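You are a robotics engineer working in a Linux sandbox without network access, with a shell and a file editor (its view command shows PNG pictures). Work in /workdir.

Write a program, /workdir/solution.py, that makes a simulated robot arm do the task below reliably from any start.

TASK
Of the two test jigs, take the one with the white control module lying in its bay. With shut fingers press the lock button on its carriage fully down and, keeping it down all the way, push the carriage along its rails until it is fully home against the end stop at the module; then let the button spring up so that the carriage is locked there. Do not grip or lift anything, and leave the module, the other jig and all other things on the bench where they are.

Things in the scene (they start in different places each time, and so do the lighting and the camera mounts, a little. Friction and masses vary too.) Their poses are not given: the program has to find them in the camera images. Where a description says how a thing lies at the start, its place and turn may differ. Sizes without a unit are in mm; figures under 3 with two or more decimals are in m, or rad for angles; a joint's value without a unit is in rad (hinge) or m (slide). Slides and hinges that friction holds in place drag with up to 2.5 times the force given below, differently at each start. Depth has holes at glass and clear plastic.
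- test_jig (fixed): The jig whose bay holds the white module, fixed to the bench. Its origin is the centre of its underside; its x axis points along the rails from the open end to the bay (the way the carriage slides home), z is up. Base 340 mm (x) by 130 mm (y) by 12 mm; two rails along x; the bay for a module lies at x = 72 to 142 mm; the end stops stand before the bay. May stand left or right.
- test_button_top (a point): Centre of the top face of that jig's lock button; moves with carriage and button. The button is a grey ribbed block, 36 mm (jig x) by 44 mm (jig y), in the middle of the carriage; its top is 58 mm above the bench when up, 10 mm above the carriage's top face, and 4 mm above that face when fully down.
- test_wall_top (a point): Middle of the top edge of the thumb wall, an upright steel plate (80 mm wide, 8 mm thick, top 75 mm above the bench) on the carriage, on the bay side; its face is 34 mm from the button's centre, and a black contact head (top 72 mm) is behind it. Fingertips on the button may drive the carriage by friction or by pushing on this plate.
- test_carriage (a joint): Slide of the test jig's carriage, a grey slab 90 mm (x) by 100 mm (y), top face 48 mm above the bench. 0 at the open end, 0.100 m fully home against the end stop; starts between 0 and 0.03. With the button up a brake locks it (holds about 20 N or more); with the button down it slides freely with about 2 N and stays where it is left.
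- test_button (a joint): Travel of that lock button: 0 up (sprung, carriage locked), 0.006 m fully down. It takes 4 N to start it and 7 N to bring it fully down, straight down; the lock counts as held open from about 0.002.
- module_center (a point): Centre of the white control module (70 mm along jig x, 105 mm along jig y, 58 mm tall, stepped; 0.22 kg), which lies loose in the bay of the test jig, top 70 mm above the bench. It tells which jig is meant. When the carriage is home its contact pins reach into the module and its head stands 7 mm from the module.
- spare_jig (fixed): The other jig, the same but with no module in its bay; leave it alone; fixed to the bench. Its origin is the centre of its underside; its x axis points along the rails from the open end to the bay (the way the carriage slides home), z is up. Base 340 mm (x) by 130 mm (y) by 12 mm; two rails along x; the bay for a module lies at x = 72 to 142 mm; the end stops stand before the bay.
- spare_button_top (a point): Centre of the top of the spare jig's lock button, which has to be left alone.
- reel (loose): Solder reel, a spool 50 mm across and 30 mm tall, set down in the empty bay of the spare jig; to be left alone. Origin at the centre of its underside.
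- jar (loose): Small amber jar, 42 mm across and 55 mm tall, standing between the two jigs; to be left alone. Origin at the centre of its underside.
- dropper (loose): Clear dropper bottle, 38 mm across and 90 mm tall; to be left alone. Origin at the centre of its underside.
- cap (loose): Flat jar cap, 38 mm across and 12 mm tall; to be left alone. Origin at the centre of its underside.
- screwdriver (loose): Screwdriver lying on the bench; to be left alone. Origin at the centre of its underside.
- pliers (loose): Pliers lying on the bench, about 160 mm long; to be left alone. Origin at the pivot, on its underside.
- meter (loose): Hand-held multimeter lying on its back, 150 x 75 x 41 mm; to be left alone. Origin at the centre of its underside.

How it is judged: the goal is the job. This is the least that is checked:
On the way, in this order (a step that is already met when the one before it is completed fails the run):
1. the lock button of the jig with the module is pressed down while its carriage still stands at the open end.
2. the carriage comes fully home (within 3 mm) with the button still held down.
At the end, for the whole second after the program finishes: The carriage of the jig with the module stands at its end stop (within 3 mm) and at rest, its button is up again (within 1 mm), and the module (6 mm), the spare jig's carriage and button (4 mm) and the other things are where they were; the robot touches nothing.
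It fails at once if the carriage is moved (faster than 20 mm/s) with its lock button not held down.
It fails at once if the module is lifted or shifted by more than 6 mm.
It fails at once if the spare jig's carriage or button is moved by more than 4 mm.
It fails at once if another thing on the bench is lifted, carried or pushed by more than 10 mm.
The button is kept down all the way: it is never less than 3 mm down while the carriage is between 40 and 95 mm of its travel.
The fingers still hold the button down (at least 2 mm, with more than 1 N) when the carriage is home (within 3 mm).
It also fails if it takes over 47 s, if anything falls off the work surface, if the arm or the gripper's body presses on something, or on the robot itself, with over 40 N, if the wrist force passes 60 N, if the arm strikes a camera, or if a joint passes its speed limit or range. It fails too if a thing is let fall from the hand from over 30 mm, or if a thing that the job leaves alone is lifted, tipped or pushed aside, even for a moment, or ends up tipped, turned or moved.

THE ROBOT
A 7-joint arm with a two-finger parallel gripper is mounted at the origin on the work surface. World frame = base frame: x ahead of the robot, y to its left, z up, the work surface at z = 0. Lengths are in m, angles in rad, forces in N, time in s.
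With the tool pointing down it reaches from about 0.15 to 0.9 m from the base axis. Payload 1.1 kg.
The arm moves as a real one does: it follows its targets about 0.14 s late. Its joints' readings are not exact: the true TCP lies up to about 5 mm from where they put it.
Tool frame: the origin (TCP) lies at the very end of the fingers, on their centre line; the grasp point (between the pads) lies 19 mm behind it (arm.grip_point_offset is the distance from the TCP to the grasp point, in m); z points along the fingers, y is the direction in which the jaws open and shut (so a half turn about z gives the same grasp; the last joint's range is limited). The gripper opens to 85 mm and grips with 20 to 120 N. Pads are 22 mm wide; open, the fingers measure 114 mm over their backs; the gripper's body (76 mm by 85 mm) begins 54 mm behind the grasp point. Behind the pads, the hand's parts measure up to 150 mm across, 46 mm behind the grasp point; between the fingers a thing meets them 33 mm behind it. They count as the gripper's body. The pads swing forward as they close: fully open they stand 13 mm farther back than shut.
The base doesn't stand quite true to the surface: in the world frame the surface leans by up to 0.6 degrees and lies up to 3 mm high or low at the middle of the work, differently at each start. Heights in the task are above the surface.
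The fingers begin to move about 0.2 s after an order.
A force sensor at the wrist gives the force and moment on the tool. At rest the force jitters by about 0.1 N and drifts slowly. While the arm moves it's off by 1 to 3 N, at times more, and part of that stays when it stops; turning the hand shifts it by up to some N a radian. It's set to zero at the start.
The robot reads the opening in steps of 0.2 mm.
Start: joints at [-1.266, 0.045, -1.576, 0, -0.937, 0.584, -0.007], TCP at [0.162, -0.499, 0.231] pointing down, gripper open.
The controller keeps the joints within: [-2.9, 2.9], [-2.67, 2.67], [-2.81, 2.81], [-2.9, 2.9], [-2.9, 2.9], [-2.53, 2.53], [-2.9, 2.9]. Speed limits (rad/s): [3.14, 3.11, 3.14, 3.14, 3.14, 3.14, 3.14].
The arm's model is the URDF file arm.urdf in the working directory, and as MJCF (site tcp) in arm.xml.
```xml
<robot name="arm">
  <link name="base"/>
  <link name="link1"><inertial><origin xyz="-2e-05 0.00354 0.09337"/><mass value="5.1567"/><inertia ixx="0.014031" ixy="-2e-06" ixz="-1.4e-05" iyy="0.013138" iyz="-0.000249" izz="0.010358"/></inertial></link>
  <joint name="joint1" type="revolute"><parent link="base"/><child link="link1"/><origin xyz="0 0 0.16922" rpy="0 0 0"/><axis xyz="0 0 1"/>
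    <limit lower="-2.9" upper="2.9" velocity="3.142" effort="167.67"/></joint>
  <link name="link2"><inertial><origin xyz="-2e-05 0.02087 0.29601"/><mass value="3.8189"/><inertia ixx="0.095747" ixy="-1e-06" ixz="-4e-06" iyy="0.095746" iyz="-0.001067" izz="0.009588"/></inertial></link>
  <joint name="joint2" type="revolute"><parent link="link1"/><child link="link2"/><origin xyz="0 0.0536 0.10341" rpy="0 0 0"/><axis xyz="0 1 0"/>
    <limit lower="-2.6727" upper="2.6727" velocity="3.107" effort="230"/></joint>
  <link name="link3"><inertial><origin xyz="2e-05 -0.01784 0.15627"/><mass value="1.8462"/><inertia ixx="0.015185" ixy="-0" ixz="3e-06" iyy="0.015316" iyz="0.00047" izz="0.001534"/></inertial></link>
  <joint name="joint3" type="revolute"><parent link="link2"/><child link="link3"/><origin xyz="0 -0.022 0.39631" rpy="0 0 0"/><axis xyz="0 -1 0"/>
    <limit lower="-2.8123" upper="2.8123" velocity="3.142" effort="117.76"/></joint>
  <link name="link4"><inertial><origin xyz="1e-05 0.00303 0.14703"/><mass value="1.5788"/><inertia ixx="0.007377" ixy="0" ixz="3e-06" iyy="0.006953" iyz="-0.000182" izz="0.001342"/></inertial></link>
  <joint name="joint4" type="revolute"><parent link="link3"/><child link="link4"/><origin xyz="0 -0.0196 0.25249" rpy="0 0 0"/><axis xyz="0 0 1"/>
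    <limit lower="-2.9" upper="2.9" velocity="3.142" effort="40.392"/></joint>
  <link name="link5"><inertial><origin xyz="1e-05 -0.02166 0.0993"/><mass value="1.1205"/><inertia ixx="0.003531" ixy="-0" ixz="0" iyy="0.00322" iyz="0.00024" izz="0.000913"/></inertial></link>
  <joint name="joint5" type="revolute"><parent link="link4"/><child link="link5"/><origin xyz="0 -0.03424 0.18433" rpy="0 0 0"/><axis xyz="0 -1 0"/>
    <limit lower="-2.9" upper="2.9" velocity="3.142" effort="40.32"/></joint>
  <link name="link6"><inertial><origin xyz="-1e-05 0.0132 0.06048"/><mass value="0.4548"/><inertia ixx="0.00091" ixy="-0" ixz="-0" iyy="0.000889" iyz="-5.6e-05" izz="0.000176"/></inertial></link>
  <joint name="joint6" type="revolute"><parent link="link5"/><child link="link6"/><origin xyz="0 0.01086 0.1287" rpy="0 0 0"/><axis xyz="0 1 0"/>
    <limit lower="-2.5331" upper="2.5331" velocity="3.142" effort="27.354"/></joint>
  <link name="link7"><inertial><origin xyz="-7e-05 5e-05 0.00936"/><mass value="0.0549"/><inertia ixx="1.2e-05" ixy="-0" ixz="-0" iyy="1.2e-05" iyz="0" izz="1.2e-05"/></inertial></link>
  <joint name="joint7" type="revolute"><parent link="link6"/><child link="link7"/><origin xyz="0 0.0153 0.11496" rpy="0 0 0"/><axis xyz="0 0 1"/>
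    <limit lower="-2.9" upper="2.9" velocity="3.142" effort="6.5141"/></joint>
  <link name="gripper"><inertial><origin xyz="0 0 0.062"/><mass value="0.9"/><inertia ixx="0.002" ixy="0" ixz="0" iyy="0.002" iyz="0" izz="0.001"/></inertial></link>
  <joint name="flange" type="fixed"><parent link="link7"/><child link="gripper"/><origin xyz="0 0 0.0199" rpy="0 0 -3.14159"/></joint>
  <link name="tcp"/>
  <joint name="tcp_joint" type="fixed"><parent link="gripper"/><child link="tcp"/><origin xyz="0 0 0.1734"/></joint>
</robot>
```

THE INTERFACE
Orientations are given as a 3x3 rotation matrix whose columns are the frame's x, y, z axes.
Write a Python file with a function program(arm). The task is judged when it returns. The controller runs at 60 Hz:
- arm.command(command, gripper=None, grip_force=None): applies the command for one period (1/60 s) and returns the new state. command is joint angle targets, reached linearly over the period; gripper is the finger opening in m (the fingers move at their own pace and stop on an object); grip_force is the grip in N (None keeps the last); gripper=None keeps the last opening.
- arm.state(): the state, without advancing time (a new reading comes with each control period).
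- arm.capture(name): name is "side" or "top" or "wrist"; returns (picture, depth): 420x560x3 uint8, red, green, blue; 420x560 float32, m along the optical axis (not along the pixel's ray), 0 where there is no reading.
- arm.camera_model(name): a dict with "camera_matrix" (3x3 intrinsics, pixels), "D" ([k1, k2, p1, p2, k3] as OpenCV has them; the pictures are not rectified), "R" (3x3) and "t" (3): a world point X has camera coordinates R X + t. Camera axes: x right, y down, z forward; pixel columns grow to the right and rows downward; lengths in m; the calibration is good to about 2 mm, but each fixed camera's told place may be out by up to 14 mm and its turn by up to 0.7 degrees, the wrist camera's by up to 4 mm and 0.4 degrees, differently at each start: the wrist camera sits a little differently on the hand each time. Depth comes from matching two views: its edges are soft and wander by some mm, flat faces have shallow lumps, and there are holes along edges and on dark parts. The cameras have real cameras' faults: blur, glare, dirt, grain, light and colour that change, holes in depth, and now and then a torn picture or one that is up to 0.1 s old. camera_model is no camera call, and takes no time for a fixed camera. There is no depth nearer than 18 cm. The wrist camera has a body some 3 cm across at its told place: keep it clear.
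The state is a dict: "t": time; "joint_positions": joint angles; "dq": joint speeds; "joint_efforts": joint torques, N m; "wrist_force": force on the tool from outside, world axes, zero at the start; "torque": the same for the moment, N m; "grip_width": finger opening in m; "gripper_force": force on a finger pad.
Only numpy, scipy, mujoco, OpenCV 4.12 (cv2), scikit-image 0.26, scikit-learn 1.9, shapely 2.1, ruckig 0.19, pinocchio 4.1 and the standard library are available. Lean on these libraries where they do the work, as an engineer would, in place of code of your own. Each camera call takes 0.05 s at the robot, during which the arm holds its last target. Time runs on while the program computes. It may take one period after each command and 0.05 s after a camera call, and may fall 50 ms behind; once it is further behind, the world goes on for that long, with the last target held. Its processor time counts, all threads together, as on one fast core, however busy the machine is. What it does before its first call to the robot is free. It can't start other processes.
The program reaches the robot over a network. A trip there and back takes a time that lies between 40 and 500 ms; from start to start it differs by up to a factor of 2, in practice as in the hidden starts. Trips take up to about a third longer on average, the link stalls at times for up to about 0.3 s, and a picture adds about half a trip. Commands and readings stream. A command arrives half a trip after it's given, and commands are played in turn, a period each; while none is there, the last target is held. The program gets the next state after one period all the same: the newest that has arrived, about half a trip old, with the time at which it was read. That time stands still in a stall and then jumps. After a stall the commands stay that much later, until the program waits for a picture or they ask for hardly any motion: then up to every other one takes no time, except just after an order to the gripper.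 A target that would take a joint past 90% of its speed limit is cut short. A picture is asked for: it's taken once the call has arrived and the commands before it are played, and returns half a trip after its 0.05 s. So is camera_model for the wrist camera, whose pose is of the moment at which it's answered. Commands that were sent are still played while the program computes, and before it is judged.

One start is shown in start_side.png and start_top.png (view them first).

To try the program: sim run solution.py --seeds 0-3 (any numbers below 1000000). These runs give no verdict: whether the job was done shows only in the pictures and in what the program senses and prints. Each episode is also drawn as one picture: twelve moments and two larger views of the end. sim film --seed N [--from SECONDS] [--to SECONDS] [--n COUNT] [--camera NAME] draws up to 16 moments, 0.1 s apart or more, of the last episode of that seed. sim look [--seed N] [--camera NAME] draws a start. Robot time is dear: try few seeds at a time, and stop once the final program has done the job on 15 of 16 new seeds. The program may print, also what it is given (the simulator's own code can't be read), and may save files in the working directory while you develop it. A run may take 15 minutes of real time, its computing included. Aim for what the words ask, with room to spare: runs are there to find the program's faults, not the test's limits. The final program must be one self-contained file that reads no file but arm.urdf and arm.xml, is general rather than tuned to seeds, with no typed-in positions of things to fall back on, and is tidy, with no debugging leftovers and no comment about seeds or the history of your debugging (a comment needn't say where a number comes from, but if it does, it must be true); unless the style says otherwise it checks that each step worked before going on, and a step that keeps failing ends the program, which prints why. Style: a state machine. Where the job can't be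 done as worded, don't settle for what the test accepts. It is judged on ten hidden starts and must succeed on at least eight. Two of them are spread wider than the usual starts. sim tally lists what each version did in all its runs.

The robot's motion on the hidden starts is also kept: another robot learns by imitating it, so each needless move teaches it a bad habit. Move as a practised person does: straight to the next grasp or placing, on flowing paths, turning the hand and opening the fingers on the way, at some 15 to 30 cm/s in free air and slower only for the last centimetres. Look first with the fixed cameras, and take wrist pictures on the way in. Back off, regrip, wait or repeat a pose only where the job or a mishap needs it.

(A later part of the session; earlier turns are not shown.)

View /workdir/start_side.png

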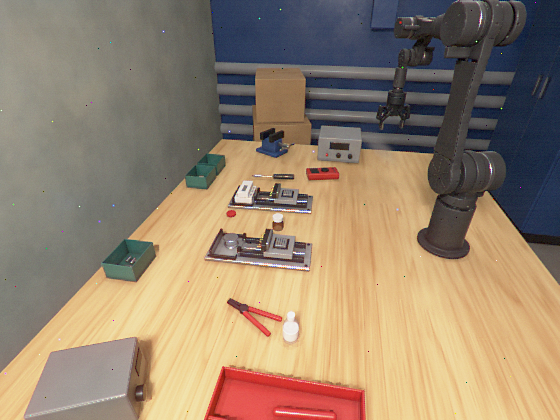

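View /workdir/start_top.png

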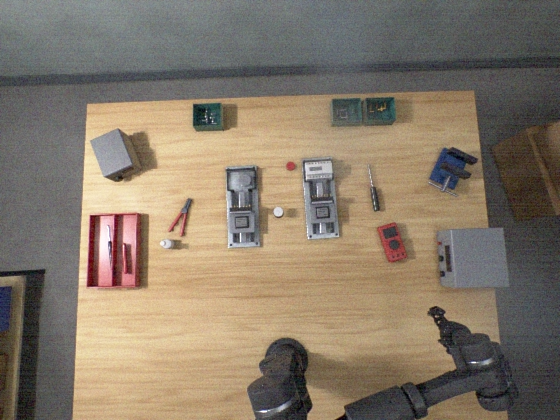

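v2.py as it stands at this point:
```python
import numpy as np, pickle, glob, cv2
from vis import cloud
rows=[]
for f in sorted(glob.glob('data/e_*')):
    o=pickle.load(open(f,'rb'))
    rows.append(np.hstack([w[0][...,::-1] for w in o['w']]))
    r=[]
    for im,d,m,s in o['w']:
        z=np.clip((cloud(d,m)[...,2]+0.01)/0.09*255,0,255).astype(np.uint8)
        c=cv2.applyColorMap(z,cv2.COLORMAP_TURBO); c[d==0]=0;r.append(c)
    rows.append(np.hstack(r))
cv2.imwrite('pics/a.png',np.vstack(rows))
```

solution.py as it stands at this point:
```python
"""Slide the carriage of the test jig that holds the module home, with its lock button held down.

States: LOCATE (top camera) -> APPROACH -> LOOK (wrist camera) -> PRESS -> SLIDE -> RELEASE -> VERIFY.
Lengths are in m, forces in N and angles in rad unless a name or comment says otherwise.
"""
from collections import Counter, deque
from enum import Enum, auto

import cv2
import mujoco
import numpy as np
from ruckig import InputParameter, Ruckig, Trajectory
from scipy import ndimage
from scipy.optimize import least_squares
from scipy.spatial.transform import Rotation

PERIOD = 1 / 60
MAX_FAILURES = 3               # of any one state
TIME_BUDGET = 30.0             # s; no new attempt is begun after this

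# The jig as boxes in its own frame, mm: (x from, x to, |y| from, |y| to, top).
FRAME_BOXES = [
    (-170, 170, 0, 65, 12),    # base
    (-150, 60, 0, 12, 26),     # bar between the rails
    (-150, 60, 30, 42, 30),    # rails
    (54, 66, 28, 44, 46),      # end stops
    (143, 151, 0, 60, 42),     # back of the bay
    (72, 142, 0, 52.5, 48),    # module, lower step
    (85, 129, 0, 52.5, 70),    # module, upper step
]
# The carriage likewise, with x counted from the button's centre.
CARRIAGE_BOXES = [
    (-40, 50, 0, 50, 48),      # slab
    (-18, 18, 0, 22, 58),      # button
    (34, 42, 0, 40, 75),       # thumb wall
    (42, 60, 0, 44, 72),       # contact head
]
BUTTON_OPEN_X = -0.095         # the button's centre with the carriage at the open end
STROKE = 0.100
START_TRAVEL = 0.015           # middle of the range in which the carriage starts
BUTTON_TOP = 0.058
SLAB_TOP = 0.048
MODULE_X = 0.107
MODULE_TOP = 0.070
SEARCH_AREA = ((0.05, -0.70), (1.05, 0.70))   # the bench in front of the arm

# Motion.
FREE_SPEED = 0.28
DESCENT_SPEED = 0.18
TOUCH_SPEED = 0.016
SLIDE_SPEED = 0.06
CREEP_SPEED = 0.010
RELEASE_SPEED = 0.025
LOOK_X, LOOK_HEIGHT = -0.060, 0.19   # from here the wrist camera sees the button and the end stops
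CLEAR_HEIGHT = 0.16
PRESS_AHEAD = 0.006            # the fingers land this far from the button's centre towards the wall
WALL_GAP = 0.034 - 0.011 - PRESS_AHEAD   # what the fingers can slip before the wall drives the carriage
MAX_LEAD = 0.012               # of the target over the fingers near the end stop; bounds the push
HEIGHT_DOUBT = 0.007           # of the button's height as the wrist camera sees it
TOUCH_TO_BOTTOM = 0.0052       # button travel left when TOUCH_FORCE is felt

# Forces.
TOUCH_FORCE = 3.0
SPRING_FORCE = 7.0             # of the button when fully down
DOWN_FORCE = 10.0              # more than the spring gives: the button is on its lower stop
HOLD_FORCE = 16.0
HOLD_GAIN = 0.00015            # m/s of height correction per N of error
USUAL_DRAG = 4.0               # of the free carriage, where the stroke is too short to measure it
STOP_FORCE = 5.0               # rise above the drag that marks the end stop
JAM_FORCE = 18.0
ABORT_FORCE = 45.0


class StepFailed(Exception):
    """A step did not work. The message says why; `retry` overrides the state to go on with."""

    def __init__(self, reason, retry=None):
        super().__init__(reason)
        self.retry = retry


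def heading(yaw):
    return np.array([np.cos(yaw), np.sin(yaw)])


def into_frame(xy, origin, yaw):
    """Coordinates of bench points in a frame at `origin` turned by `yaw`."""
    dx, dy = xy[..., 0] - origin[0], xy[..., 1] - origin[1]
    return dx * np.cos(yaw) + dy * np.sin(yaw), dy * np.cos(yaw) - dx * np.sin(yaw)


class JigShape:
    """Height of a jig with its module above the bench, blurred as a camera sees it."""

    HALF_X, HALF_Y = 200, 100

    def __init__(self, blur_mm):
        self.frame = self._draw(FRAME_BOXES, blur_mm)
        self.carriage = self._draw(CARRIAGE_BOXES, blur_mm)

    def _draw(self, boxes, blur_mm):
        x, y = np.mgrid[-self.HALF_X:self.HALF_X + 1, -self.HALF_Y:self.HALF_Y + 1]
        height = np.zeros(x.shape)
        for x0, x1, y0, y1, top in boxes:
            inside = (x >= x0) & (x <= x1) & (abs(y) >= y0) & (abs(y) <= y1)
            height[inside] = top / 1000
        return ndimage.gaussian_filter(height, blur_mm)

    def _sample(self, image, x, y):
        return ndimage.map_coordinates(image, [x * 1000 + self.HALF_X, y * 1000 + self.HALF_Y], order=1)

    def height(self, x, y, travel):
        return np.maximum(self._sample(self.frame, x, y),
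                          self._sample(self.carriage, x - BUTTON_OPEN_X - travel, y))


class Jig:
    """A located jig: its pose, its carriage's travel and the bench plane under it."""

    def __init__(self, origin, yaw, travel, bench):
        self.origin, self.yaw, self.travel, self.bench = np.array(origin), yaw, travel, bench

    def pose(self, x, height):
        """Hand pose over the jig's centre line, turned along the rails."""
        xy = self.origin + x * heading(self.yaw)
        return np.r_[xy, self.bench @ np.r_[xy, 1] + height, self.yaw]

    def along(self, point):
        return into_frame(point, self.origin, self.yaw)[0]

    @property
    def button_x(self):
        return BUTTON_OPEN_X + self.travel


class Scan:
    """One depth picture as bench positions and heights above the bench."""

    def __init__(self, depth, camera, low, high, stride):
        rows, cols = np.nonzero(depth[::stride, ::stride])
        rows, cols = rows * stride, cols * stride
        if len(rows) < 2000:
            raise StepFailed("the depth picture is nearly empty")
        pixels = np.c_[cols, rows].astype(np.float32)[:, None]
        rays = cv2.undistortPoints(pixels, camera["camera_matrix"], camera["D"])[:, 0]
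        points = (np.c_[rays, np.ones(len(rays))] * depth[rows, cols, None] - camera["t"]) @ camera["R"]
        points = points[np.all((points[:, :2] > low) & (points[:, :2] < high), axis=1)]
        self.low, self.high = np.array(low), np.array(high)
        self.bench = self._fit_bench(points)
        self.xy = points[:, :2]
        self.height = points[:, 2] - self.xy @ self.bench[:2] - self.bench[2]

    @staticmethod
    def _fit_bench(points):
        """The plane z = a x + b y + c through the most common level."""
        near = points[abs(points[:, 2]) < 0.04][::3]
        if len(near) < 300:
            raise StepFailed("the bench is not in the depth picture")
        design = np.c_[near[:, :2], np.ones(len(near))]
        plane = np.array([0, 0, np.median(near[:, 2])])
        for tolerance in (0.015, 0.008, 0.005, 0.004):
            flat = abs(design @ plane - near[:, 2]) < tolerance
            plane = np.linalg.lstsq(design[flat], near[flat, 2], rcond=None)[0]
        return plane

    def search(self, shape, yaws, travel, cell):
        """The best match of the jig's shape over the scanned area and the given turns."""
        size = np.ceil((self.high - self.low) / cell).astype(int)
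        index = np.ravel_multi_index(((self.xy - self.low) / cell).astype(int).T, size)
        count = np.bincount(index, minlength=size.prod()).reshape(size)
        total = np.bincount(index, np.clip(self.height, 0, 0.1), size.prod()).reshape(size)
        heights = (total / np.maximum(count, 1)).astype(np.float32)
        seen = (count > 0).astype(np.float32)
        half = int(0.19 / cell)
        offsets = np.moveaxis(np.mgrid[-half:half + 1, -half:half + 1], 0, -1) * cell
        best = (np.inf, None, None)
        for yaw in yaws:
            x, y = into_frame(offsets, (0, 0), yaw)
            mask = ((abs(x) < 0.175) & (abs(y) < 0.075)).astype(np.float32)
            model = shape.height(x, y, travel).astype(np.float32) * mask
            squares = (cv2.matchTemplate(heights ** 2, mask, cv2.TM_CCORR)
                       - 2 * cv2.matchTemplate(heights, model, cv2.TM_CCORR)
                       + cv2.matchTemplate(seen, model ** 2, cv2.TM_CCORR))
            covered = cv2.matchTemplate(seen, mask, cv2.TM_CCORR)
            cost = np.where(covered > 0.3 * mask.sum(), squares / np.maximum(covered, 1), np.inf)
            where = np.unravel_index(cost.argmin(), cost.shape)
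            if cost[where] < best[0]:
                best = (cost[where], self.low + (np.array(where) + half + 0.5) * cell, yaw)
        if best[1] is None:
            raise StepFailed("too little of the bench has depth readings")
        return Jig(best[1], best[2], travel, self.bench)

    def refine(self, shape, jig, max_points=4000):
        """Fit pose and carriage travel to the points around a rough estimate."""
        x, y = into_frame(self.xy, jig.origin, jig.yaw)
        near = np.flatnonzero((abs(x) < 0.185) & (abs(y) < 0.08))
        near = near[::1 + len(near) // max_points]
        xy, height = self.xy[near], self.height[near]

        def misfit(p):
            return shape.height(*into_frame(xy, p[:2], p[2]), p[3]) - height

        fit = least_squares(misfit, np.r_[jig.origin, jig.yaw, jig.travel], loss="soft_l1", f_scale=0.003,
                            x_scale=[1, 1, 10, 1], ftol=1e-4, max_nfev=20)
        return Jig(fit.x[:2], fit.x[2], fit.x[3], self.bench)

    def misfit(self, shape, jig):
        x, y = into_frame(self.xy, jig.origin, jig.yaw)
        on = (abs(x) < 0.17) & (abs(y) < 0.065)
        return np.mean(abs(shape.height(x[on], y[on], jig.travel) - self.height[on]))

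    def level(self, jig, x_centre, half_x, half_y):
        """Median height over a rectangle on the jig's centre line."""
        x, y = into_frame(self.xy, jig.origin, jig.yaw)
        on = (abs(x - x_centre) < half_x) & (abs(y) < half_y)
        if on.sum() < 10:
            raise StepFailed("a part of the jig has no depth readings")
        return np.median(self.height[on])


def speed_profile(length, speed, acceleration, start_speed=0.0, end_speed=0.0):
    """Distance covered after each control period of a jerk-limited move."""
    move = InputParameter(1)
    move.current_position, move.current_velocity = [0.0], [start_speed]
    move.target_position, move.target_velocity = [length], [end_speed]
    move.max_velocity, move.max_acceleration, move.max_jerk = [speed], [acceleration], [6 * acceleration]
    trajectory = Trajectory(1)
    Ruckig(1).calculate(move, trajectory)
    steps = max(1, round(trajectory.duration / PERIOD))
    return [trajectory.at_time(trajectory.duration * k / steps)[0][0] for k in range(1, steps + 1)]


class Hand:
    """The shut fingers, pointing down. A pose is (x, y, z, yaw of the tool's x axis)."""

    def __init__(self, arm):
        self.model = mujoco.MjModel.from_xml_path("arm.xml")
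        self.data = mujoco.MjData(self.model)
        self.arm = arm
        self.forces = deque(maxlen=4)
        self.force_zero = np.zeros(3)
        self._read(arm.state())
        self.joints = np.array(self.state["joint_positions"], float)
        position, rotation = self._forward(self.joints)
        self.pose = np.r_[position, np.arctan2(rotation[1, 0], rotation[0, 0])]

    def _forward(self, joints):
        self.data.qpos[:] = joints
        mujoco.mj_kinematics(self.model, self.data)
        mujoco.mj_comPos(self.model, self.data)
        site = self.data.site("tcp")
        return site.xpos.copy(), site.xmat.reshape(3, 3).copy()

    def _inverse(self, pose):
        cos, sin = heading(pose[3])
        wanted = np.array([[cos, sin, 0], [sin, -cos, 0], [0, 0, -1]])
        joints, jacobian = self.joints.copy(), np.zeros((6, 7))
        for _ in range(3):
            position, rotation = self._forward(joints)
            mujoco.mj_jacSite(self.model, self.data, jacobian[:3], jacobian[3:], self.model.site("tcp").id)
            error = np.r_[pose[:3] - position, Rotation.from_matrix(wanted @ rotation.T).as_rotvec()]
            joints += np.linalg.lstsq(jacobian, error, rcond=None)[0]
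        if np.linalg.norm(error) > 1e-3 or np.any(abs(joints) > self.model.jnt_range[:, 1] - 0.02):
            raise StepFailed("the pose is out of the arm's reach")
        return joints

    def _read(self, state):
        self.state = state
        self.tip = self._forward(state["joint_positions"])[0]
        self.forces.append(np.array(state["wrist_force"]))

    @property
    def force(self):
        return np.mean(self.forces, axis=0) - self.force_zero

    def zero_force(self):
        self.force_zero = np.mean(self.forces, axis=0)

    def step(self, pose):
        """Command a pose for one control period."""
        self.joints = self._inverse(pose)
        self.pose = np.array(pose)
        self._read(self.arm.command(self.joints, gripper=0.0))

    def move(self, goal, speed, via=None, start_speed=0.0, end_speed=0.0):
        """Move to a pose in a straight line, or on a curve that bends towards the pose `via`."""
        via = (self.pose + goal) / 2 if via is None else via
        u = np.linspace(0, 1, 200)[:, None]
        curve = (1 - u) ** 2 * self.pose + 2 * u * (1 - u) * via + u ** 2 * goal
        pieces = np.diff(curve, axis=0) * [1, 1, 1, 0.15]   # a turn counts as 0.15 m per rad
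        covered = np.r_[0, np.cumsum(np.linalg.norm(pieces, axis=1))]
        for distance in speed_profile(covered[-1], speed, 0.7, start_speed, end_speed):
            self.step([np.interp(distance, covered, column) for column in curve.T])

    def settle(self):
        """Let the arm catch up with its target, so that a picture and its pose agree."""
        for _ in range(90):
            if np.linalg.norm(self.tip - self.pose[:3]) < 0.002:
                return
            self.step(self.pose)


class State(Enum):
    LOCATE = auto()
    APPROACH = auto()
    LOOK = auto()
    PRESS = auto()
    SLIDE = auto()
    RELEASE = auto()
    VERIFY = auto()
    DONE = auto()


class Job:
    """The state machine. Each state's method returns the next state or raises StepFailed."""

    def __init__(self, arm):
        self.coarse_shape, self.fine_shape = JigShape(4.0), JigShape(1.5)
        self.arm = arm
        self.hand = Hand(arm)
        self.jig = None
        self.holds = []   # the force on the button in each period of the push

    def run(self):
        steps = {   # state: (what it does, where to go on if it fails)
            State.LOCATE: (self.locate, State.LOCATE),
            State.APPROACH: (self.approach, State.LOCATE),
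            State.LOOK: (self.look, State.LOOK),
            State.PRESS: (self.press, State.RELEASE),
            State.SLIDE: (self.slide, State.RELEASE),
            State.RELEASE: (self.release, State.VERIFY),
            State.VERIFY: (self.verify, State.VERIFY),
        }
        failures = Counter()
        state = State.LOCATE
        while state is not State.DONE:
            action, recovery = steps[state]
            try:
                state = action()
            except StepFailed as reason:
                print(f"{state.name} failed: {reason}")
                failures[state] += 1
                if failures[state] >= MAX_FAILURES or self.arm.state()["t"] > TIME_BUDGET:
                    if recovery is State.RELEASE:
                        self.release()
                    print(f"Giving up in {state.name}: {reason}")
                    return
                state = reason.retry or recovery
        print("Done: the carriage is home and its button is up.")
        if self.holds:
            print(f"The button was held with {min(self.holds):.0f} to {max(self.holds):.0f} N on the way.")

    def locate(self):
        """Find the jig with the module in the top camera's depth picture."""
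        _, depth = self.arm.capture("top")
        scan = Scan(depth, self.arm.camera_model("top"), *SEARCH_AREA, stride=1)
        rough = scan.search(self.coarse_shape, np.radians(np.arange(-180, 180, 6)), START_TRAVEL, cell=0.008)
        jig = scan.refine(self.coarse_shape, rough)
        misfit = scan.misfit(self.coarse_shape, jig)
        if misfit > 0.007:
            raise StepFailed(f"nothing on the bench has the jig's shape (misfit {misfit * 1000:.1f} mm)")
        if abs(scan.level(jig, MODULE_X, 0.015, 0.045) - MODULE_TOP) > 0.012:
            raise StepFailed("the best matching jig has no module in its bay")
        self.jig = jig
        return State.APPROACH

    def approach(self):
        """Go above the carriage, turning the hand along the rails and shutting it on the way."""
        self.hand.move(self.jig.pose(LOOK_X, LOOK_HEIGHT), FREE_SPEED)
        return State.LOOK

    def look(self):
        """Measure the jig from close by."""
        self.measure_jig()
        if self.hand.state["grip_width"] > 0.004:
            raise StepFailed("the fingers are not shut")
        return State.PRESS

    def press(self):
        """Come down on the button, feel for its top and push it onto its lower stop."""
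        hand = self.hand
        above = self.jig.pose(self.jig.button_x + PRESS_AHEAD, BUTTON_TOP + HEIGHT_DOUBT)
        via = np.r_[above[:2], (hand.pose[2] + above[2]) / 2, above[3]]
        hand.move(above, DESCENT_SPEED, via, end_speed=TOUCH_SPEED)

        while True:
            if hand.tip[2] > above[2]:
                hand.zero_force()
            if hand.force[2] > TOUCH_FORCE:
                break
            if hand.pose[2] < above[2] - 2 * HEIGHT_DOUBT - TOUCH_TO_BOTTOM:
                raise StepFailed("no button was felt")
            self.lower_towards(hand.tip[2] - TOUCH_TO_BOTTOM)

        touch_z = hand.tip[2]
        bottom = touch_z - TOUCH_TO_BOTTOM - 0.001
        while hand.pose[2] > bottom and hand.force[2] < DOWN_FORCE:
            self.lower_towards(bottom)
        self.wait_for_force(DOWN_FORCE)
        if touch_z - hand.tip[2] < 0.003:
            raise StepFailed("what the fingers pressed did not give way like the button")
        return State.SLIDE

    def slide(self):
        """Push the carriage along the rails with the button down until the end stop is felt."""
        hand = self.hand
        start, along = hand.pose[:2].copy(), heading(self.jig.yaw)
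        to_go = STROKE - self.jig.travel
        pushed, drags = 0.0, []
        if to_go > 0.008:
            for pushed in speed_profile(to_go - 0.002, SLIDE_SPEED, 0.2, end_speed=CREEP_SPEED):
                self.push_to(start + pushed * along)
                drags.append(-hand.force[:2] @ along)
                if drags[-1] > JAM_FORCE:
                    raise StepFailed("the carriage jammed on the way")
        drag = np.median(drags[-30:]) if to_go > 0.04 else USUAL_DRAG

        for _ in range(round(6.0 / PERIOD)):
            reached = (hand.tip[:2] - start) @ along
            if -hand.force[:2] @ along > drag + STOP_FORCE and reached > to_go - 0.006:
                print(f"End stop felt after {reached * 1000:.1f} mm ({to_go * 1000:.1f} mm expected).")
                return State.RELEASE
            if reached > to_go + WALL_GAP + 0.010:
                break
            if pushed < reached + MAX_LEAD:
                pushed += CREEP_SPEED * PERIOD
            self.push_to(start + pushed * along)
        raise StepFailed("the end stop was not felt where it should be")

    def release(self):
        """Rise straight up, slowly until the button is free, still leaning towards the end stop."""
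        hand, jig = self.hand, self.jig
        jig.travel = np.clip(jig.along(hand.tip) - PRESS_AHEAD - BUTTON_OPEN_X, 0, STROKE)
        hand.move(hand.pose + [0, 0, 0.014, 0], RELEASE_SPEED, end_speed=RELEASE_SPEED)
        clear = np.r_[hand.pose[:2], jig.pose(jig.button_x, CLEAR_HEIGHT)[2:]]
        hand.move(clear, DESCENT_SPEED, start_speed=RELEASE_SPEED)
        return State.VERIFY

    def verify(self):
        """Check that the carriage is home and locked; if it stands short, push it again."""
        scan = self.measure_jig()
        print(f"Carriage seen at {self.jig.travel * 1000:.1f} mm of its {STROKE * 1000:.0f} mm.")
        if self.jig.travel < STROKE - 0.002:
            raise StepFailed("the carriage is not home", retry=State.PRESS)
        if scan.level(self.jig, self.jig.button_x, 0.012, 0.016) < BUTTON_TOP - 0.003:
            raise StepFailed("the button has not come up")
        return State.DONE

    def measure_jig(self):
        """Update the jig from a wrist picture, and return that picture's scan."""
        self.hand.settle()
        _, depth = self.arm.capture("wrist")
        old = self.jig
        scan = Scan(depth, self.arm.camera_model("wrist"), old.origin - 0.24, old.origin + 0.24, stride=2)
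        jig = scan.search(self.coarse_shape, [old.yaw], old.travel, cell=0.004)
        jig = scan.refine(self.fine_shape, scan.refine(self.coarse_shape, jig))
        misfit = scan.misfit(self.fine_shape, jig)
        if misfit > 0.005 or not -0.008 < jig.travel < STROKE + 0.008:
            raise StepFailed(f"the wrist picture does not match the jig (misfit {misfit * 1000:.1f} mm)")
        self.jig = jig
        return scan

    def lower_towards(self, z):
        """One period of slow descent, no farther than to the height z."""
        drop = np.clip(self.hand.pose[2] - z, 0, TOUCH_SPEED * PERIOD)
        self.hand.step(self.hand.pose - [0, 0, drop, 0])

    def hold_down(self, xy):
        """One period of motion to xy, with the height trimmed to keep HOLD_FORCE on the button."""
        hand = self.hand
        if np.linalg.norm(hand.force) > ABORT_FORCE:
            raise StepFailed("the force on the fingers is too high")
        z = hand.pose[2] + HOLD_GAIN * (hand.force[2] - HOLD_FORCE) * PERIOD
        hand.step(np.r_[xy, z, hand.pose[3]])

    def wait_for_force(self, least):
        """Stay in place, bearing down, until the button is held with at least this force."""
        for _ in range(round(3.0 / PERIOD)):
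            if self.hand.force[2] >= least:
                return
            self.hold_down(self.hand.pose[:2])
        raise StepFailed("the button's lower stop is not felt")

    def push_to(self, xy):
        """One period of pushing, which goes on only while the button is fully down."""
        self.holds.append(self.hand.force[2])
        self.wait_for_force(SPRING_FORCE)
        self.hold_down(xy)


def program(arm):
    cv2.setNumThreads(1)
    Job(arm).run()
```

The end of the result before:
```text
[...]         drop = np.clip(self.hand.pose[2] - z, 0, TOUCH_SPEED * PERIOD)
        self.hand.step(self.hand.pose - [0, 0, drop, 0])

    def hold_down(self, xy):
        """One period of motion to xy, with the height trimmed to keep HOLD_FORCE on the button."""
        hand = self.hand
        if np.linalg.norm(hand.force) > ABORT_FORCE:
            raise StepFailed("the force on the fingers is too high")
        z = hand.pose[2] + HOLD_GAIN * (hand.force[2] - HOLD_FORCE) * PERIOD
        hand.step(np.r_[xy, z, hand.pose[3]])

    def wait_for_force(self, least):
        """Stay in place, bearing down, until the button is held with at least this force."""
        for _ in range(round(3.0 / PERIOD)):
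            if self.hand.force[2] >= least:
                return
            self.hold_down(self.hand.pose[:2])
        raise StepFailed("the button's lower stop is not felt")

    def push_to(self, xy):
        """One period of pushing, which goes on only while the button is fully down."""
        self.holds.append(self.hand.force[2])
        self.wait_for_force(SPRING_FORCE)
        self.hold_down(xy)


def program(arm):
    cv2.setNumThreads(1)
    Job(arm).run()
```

```bash
cd /workdir; python - <<'E'
s=open('solution.py').read()
a=s.index('        while True:\n            if hand.tip[2] > above');b=s.index('        touch_z = hand.tip[2]')
s=s[:a]+'''        for _ in range(round(4.0 / PERIOD)):
            if hand.tip[2] > above[2]:
                hand.zero_force()
            if hand.force[2] > TOUCH_FORCE:
                break
            self.lower_towards(max(hand.tip[2], above[2] - 2 * HEIGHT_DOUBT) - TOUCH_TO_BOTTOM)
        else:
            raise StepFailed("no button was felt")

'''+s[b:]
open('solution.py','w').write(s)
E
cat > off.py <<'E'
from solution import *
import itertools,pickle,glob
q0=np.array([-1.266,0.045,-1.576,0,-0.937,0.584,-0.007])
class A:
    def __init__(s): s.q=q0;s.v=0;s.Q=[]
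    def state(s): return dict(joint_positions=s.q,wrist_force=np.zeros(3),t=0)
    def command(s,q,**k): s.v=max(s.v,abs(q-s.q).max()*60);s.q=q;s.Q.append(q);return s.state()
worst=0
for x,y,a in itertools.product([.38,.78],[-.4,0,.4],[-1.3,0,1.3]):
    arm=A();h=Hand(arm);j=Jig((x,y),a,0,np.zeros(3))
    try: h.move(j.pose(LOOK_X,LOOK_HEIGHT),FREE_SPEED);h.move(j.pose(-.09,.05),.18);h.move(j.pose(.03,.05),.06)
    except StepFailed as e: print(x,y,a,e)
    worst=max(worst,arm.v)
print('max joint speed',worst)
C,F=JigShape(4),JigShape(1.5)
for f in sorted(glob.glob('data/r_*')):
    o=pickle.load(open(f,'rb'));n,im,d,m=o['pics'][0];out=[]
    for th in(0,.6,-.6):
        Rz=Rotation.from_euler('z',th).as_matrix();c=np.array([.55,0,0]);m2=dict(m,R=m['R']@Rz.T,t=m['t']+m['R']@(c-Rz.T@c))
        s=Scan(d,m2,*SEARCH_AREA,1);j=s.refine(C,s.search(C,np.radians(np.arange(-180,180,6)),.015,.008))
        out.append('%.1f/%.1f/%.0f'%(np.degrees(j.yaw-th-o['jigs'][1][2]),s.misfit(C,j)*1e3,s.level(j,MODULE_X,.015,.045)*1e3))
    for (n,im,d,m),(_,org,a,t,b) in zip(o['pics'][1:3],o['jigs'][1:3]):
        s=Scan(d,m,org-.24,org+.24,2);j=Jig(org,a,t,s.bench);out.append('w %.1f btn %.1f'%(s.misfit(F,j)*1e3,s.level(j,j.button_x,.012,.016)*1e3))
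    print(out,(o['jigs'][0][1]-o['jigs'][1][1]).round(3))
E
python off.py; sim film --seed 105 --from 4 --to 13 --n 16 --camera wrist
```

View /workdir/pics/film_23_102.png

```text
max joint speed 1.4200979568455985
['0.3/4.1/67', '0.3/4.0/67', '0.3/4.1/67', 'w 2.3 btn 58.2', 'w 1.8 btn 58.3'] [-0.002 -0.009]
['0.3/3.7/70', '0.3/3.7/70', '0.3/3.7/70', 'w 2.5 btn 58.0', 'w 1.8 btn 58.1'] [0.013 0.003]
['1.3/4.6/70', '1.3/4.6/70', '1.3/4.6/70', 'w 2.3 btn 58.0', 'w 1.7 btn 58.0'] [ 0.    -0.002]
['0.2/4.0/71', '0.2/4.0/71', '0.2/4.0/71', 'w 2.0 btn 58.0', 'w 1.9 btn 58.2'] [-0.007  0.002]
['-0.7/4.2/69', '-0.7/4.2/69', '-0.7/4.2/69', 'w 1.9 btn 58.3', 'w 1.8 btn 58.3'] [-0.009  0.003]
['0.3/4.4/68', '0.3/4.4/68', '0.3/4.3/68', 'w 2.3 btn 58.0', 'w 1.9 btn 58.1'] [-0.005 -0.003]
['0.6/4.3/71', '0.6/4.3/71', '0.6/4.3/71', 'w 2.2 btn 57.7', 'w 1.8 btn 58.0'] [ 0.001 -0.008]
picture: /workdir/pics/part_0_105.png
```

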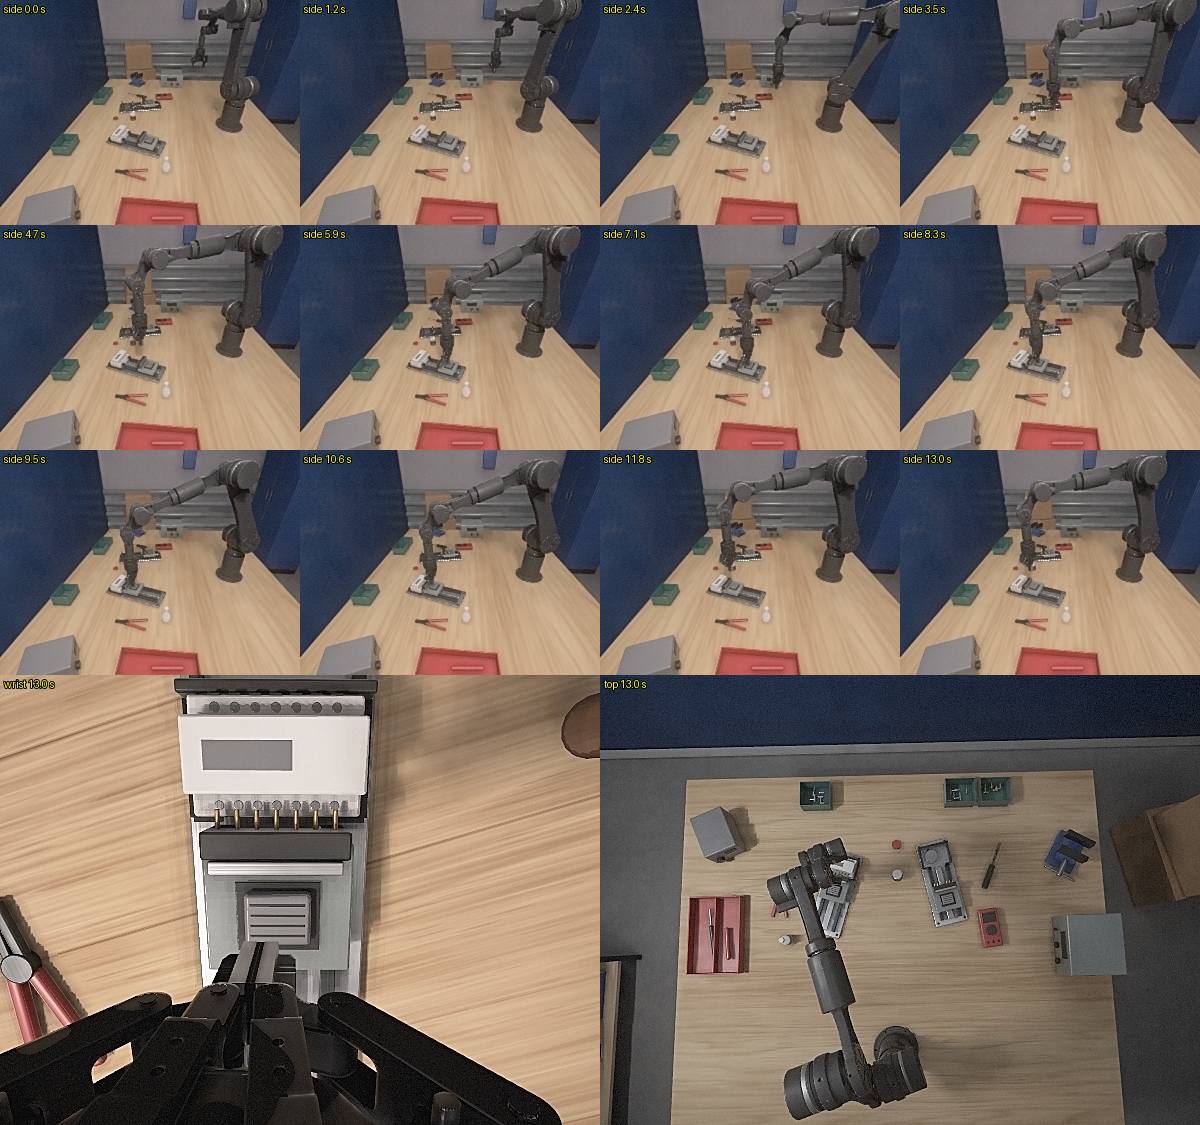

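View /workdir/pics/part_0_105.png

```bash
cd /workdir; sim run solution.py --seeds 5000-5007 | grep -v drawn; sim run solution.py --seeds 5008-5015 | grep -v drawn; sim tally; ls pics | grep _50
```

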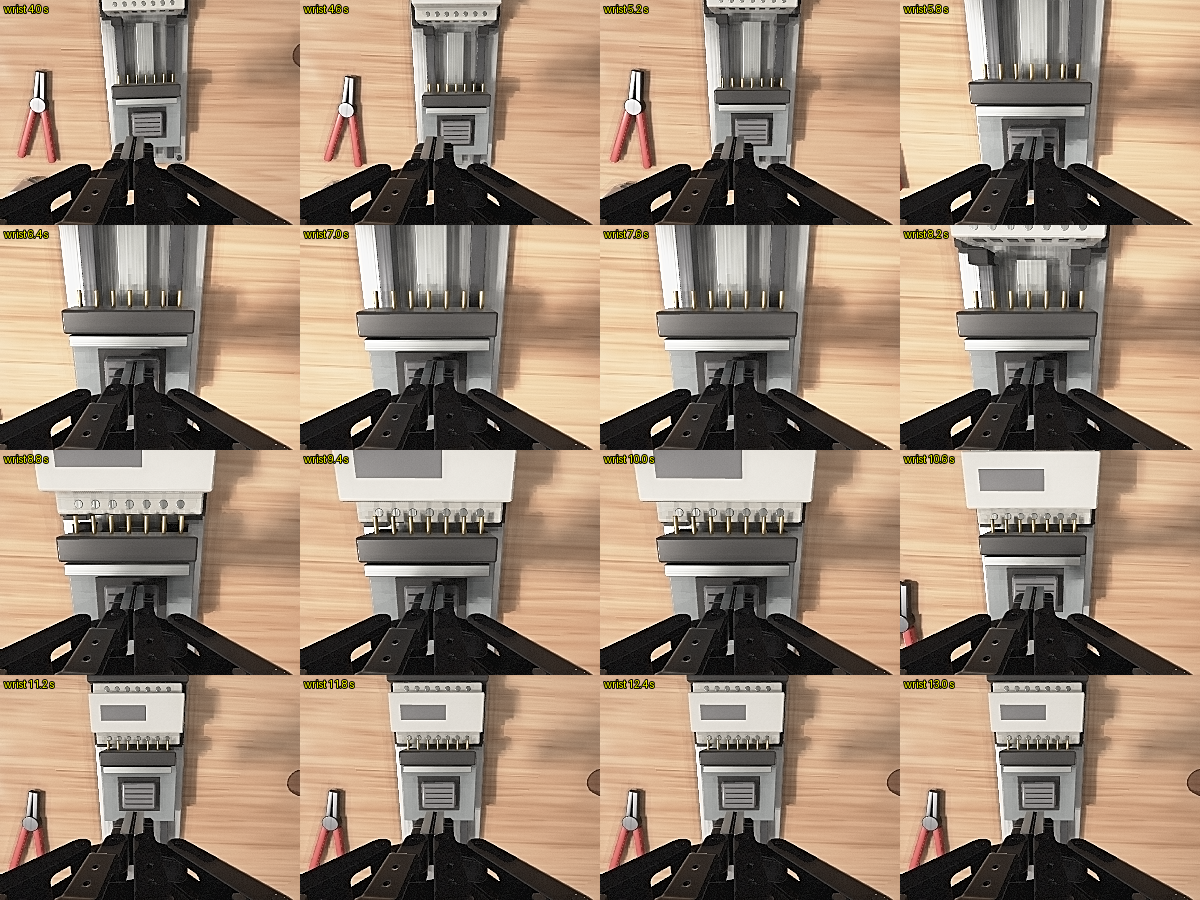

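```text
seed 5000: ran (11.19 s, 0.19 s of it while the program computed)
  peaks (forces smoothed over 0.04 s; joint_speed as a share of its limit): {'wrist_N': 33.67, 'joint_speed': 0.17}
  printed:
    End stop felt after 85.8 mm (85.1 mm expected).
    Carriage seen at 100.8 mm of its 100 mm.
    Done: the carriage is home and its button is up.
    The button was held with 11 to 32 N on the way.
seed 5001: ran (11.77 s, 0.21 s of it while the program computed)
  peaks (forces smoothed over 0.04 s; joint_speed as a share of its limit): {'wrist_N': 29.32, 'joint_speed': 0.16}
  printed:
    End stop felt after 96.5 mm (95.7 mm expected).
    Carriage seen at 100.7 mm of its 100 mm.
    Done: the carriage is home and its button is up.
    The button was held with 10 to 28 N on the way.
seed 5002: ran (12.21 s, 0.18 s of it while the program computed)
  peaks (forces smoothed over 0.04 s; joint_speed as a share of its limit): {'wrist_N': 30.57, 'joint_speed': 0.24}
  printed:
    End stop felt after 89.5 mm (88.1 mm expected).
    Carriage seen at 100.9 mm of its 100 mm.
    Done: the carriage is home and its button is up.
    The button was held with 10 to 30 N on the way.
seed 5003: ran (13.19 s, 0.15 s of it while the program computed)
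  peaks (forces smoothed over 0.04 s; joint_speed as a share of its limit): {'wrist_N': 27.56, 'joint_speed': 0.23}
  printed:
    End stop felt after 96.4 mm (95.1 mm expected).
    Carriage seen at 100.7 mm of its 100 mm.
    Done: the carriage is home and its button is up.
    The button was held with 12 to 27 N on the way.
seed 5004: ran (11.54 s, 0.08 s of it while the program computed)
  peaks (forces smoothed over 0.04 s; joint_speed as a share of its limit): {'wrist_N': 34.2, 'joint_speed': 0.16}
  printed:
    End stop felt after 93.0 mm (92.8 mm expected).
    Carriage seen at 100.9 mm of its 100 mm.
    Done: the carriage is home and its button is up.
    The button was held with 11 to 33 N on the way.
seed 5005: ran (10.93 s, 0.11 s of it while the program computed)
  peaks (forces smoothed over 0.04 s; joint_speed as a share of its limit): {'wrist_N': 27.62, 'joint_speed': 0.19}
  printed:
    End stop felt after 72.2 mm (72.2 mm expected).
    Carriage seen at 100.9 mm of its 100 mm.
    Done: the carriage is home and its button is up.
    The button was held with 12 to 27 N on the way.
seed 5006: ran (11.79 s, 0.13 s of it while the program computed)
  peaks (forces smoothed over 0.04 s; joint_speed as a share of its limit): {'wrist_N': 28.06, 'joint_speed': 0.25}
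  printed:
    End stop felt after 80.0 mm (79.7 mm expected).
    Carriage seen at 101.1 mm of its 100 mm.
    Done: the carriage is home and its button is up.
    The button was held with 11 to 27 N on the way.
seed 5007: ran (11.1 s, 0.17 s of it while the program computed)
  peaks (forces smoothed over 0.04 s; joint_speed as a share of its limit): {'wrist_N': 28.02, 'joint_speed': 0.15}
  printed:
    End stop felt after 94.7 mm (94.9 mm expected).
    Carriage seen at 100.9 mm of its 100 mm.
    Done: the carriage is home and its button is up.
    The button was held with 12 to 27 N on the way.
8 run
seed 5008: ran (12.21 s, 0.14 s of it while the program computed)
  peaks (forces smoothed over 0.04 s; joint_speed as a share of its limit): {'wrist_N': 27.68, 'joint_speed': 0.22}
  printed:
    End stop felt after 88.0 mm (88.2 mm expected).
    Carriage seen at 100.6 mm of its 100 mm.
    Done: the carriage is home and its button is up.
    The button was held with 11 to 27 N on the way.
seed 5009: ran (11.27 s, 0.13 s of it while the program computed)
  peaks (forces smoothed over 0.04 s; joint_speed as a share of its limit): {'wrist_N': 33.96, 'joint_speed': 0.17}
  printed:
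    End stop felt after 91.6 mm (90.5 mm expected).
    Carriage seen at 100.5 mm of its 100 mm.
    Done: the carriage is home and its button is up.
    The button was held with 11 to 33 N on the way.
seed 5010: ran (11.97 s, 0.13 s of it while the program computed)
  peaks (forces smoothed over 0.04 s; joint_speed as a share of its limit): {'wrist_N': 26.5, 'joint_speed': 0.17}
  printed:
    End stop felt after 98.8 mm (97.8 mm expected).
    Carriage seen at 100.8 mm of its 100 mm.
    Done: the carriage is home and its button is up.
    The button was held with 11 to 23 N on the way.
seed 5011: ran (12.47 s, 0.12 s of it while the program computed)
  peaks (forces smoothed over 0.04 s; joint_speed as a share of its limit): {'wrist_N': 24.63, 'joint_speed': 0.22}
  printed:
    End stop felt after 75.4 mm (74.1 mm expected).
    Carriage seen at 100.7 mm of its 100 mm.
    Done: the carriage is home and its button is up.
    The button was held with 10 to 24 N on the way.
seed 5012: ran (12.07 s, 0.11 s of it while the program computed)
  peaks (forces smoothed over 0.04 s; joint_speed as a share of its limit): {'wrist_N': 28.68, 'joint_speed': 0.23}
  printed:
    End stop felt after 91.8 mm (90.9 mm expected).
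    Carriage seen at 100.2 mm of its 100 mm.
    Done: the carriage is home and its button is up.
    The button was held with 12 to 28 N on the way.
seed 5013: ran (12.35 s, 0.12 s of it while the program computed)
  peaks (forces smoothed over 0.04 s; joint_speed as a share of its limit): {'wrist_N': 29.71, 'joint_speed': 0.23}
  printed:
    End stop felt after 71.1 mm (69.8 mm expected).
    Carriage seen at 100.8 mm of its 100 mm.
    Done: the carriage is home and its button is up.
    The button was held with 11 to 29 N on the way.
seed 5014: ran (12.42 s, 0.12 s of it while the program computed)
  peaks (forces smoothed over 0.04 s; joint_speed as a share of its limit): {'wrist_N': 26.32, 'joint_speed': 0.21}
  printed:
    End stop felt after 96.7 mm (96.5 mm expected).
    Carriage seen at 100.5 mm of its 100 mm.
    Done: the carriage is home and its button is up.
    The button was held with 11 to 24 N on the way.
seed 5015: ran (11.64 s, 0.21 s of it while the program computed)
  peaks (forces smoothed over 0.04 s; joint_speed as a share of its limit): {'wrist_N': 29.95, 'joint_speed': 0.18}
  printed:
    End stop felt after 87.8 mm (86.7 mm expected).
    Carriage seen at 100.8 mm of its 100 mm.
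    Done: the carriage is home and its button is up.
    The button was held with 12 to 29 N on the way.
8 run
version 1, grab.py: 4 runs, on seeds 0-3; peak wrist force 0 N, highest fall 0 mm, largest shift of a thing to be left alone 0 mm
version 2, exp1.py: 2 runs, on seeds 0-1; peak wrist force 1 N, highest fall 0 mm, largest shift of a thing to be left alone 0 mm
version 3, exp2.py: 2 runs, on seeds 2-3; peak wrist force 38 N, highest fall 0 mm, largest shift of a thing to be left alone 0 mm
version 4, dev.py: 2 runs, on seeds 2-3; peak wrist force 32 N, highest fall 0 mm, largest shift of a thing to be left alone 0 mm
version 5, dev.py: 4 runs, on seeds 4-7; peak wrist force 30 N, highest fall 0 mm, largest shift of a thing to be left alone 0 mm
version 6, dev2.py: 1 runs, on seeds 8; peak wrist force 37 N, highest fall 0 mm, largest shift of a thing to be left alone 0 mm
version 7, solution.py: 8 runs, on seeds 100-107; peak wrist force 30 N, highest fall 0 mm, largest shift of a thing to be left alone 0 mm
version 8, solution.py as it stands: 16 runs, on seeds 5000-5015; peak wrist force 34 N, highest fall 0 mm, largest shift of a thing to be left alone 0 mm
film_31_5000.png
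film_31_5001.png
film_31_5002.png
film_31_5003.png
film_31_5004.png
film_31_5005.png
film_31_5006.png
film_31_5007.png
film_39_5008.png
film_39_5009.png
film_39_5010.png
film_39_5011.png
film_39_5012.png
film_39_5013.png
film_39_5014.png
film_39_5015.png
```

```bash
cd /workdir; python -c "
import cv2,glob,numpy as np
I=[cv2.resize(cv2.imread(f)[675:,:600],(400,300)) for f in sorted(glob.glob('pics/film_*_50??.png'))]
cv2.imwrite('pics/a.png',np.vstack([np.hstack(I[i:i+4]) for i in range(0,16,4)]))"; mkdir -p dev; mv grab.py exp?.py vis.py v?.py top0.py tp.py percep.py pl.py off.py dev.py dev2.py wrap.txt data dev/; sed -n 1,85p solution.py
```

View /workdir/pics/a.png

```text
"""Slide the carriage of the test jig that holds the module home, with its lock button held down.

States: LOCATE (top camera) -> APPROACH -> LOOK (wrist camera) -> PRESS -> SLIDE -> RELEASE -> VERIFY.
Lengths are in m, forces in N and angles in rad unless a name or comment says otherwise.
"""
from collections import Counter, deque
from enum import Enum, auto

import cv2
import mujoco
import numpy as np
from ruckig import InputParameter, Ruckig, Trajectory
from scipy import ndimage
from scipy.optimize import least_squares
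from scipy.spatial.transform import Rotation

PERIOD = 1 / 60
MAX_FAILURES = 3               # of any one state
TIME_BUDGET = 30.0             # s; no new attempt is begun after this

# The jig as boxes in its own frame, mm: (x from, x to, |y| from, |y| to, top).
FRAME_BOXES = [
    (-170, 170, 0, 65, 12),    # base
    (-150, 60, 0, 12, 26),     # bar between the rails
    (-150, 60, 30, 42, 30),    # rails
    (54, 66, 28, 44, 46),      # end stops
    (143, 151, 0, 60, 42),     # back of the bay
    (72, 142, 0, 52.5, 48),    # module, lower step
    (85, 129, 0, 52.5, 70),    # module, upper step
]
# The carriage likewise, with x counted from the button's centre.
CARRIAGE_BOXES = [
    (-40, 50, 0, 50, 48),      # slab
    (-18, 18, 0, 22, 58),      # button
    (34, 42, 0, 40, 75),       # thumb wall
    (42, 60, 0, 44, 72),       # contact head
]
BUTTON_OPEN_X = -0.095         # the button's centre with the carriage at the open end
STROKE = 0.100
START_TRAVEL = 0.015           # middle of the range in which the carriage starts
BUTTON_TOP = 0.058
SLAB_TOP = 0.048
MODULE_X = 0.107
MODULE_TOP = 0.070
SEARCH_AREA = ((0.05, -0.70), (1.05, 0.70))   # the bench in front of the arm

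# Motion.
FREE_SPEED = 0.28
DESCENT_SPEED = 0.18
TOUCH_SPEED = 0.016
SLIDE_SPEED = 0.06
CREEP_SPEED = 0.010
RELEASE_SPEED = 0.025
LOOK_X, LOOK_HEIGHT = -0.060, 0.19   # from here the wrist camera sees the button and the end stops
CLEAR_HEIGHT = 0.16
PRESS_AHEAD = 0.006            # the fingers land this far from the button's centre towards the wall
WALL_GAP = 0.034 - 0.011 - PRESS_AHEAD   # what the fingers can slip before the wall drives the carriage
MAX_LEAD = 0.012               # of the target over the fingers near the end stop; bounds the push
HEIGHT_DOUBT = 0.007           # of the button's height as the wrist camera sees it
TOUCH_TO_BOTTOM = 0.0052       # button travel left when TOUCH_FORCE is felt

# Forces.
TOUCH_FORCE = 3.0
SPRING_FORCE = 7.0             # of the button when fully down
DOWN_FORCE = 10.0              # more than the spring gives: the button is on its lower stop
HOLD_FORCE = 16.0
HOLD_GAIN = 0.00015            # m/s of height correction per N of error
USUAL_DRAG = 4.0               # of the free carriage, where the stroke is too short to measure it
STOP_FORCE = 5.0               # rise above the drag that marks the end stop
JAM_FORCE = 18.0
ABORT_FORCE = 45.0


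class StepFailed(Exception):
    """A step did not work. The message says why; `retry` overrides the state to go on with."""

    def __init__(self, reason, retry=None):
        super().__init__(reason)
        self.retry = retry


def heading(yaw):
    return np.array([np.cos(yaw), np.sin(yaw)])
```

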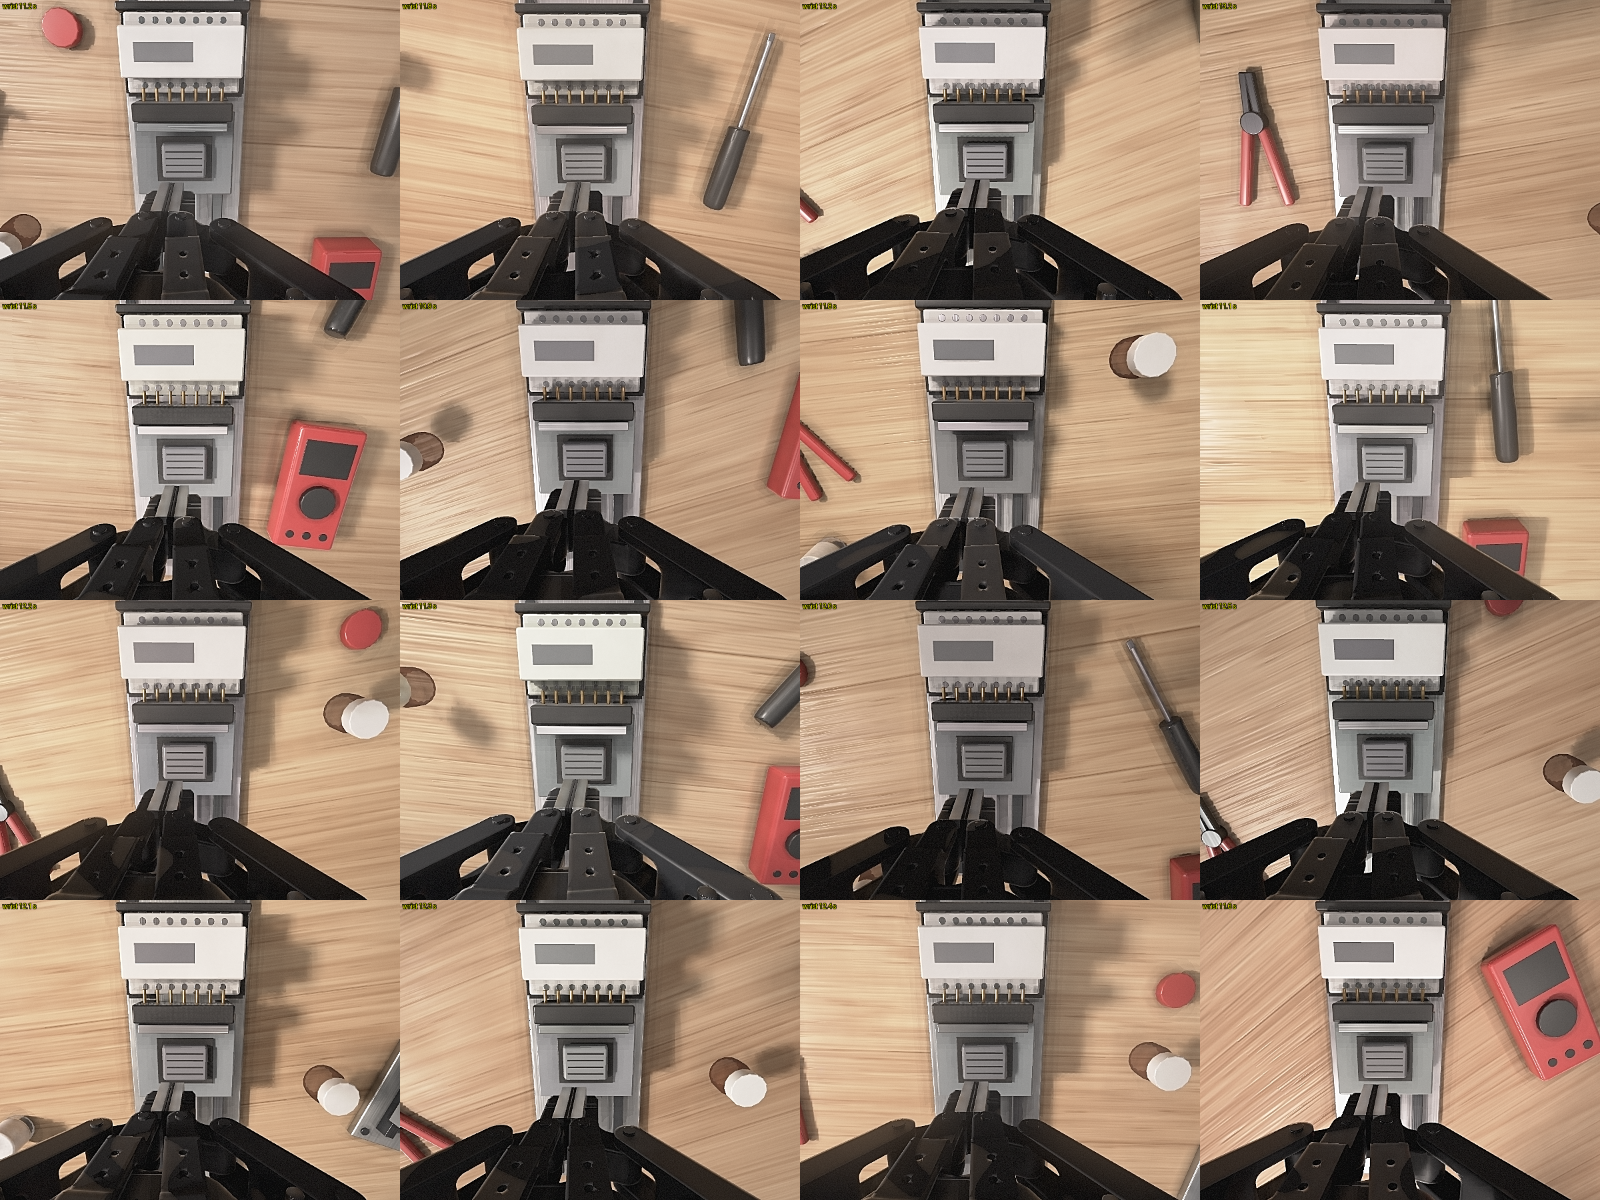

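```bash
cd /workdir; sed -i '/^SLAB_TOP/d' solution.py; grep -c SLAB_TOP solution.py; sim run solution.py --seeds 7001; sim tally | tail -1
```

```text
0
seed 7001: ran (12.07 s, 0.2 s of it while the program computed)
  peaks (forces smoothed over 0.04 s; joint_speed as a share of its limit): {'wrist_N': 28.14, 'joint_speed': 0.21}
  printed:
    End stop felt after 85.2 mm (84.1 mm expected).
    Carriage seen at 100.9 mm of its 100 mm.
    Done: the carriage is home and its button is up.
    The button was held with 11 to 26 N on the way.
seed 7001 drawn, picture: /workdir/pics/film_40_7001.png
1 run
version 9, solution.py as it stands: 1 runs, on seeds 7001; peak wrist force 28 N, highest fall 0 mm, largest shift of a thing to be left alone 0 mm
```

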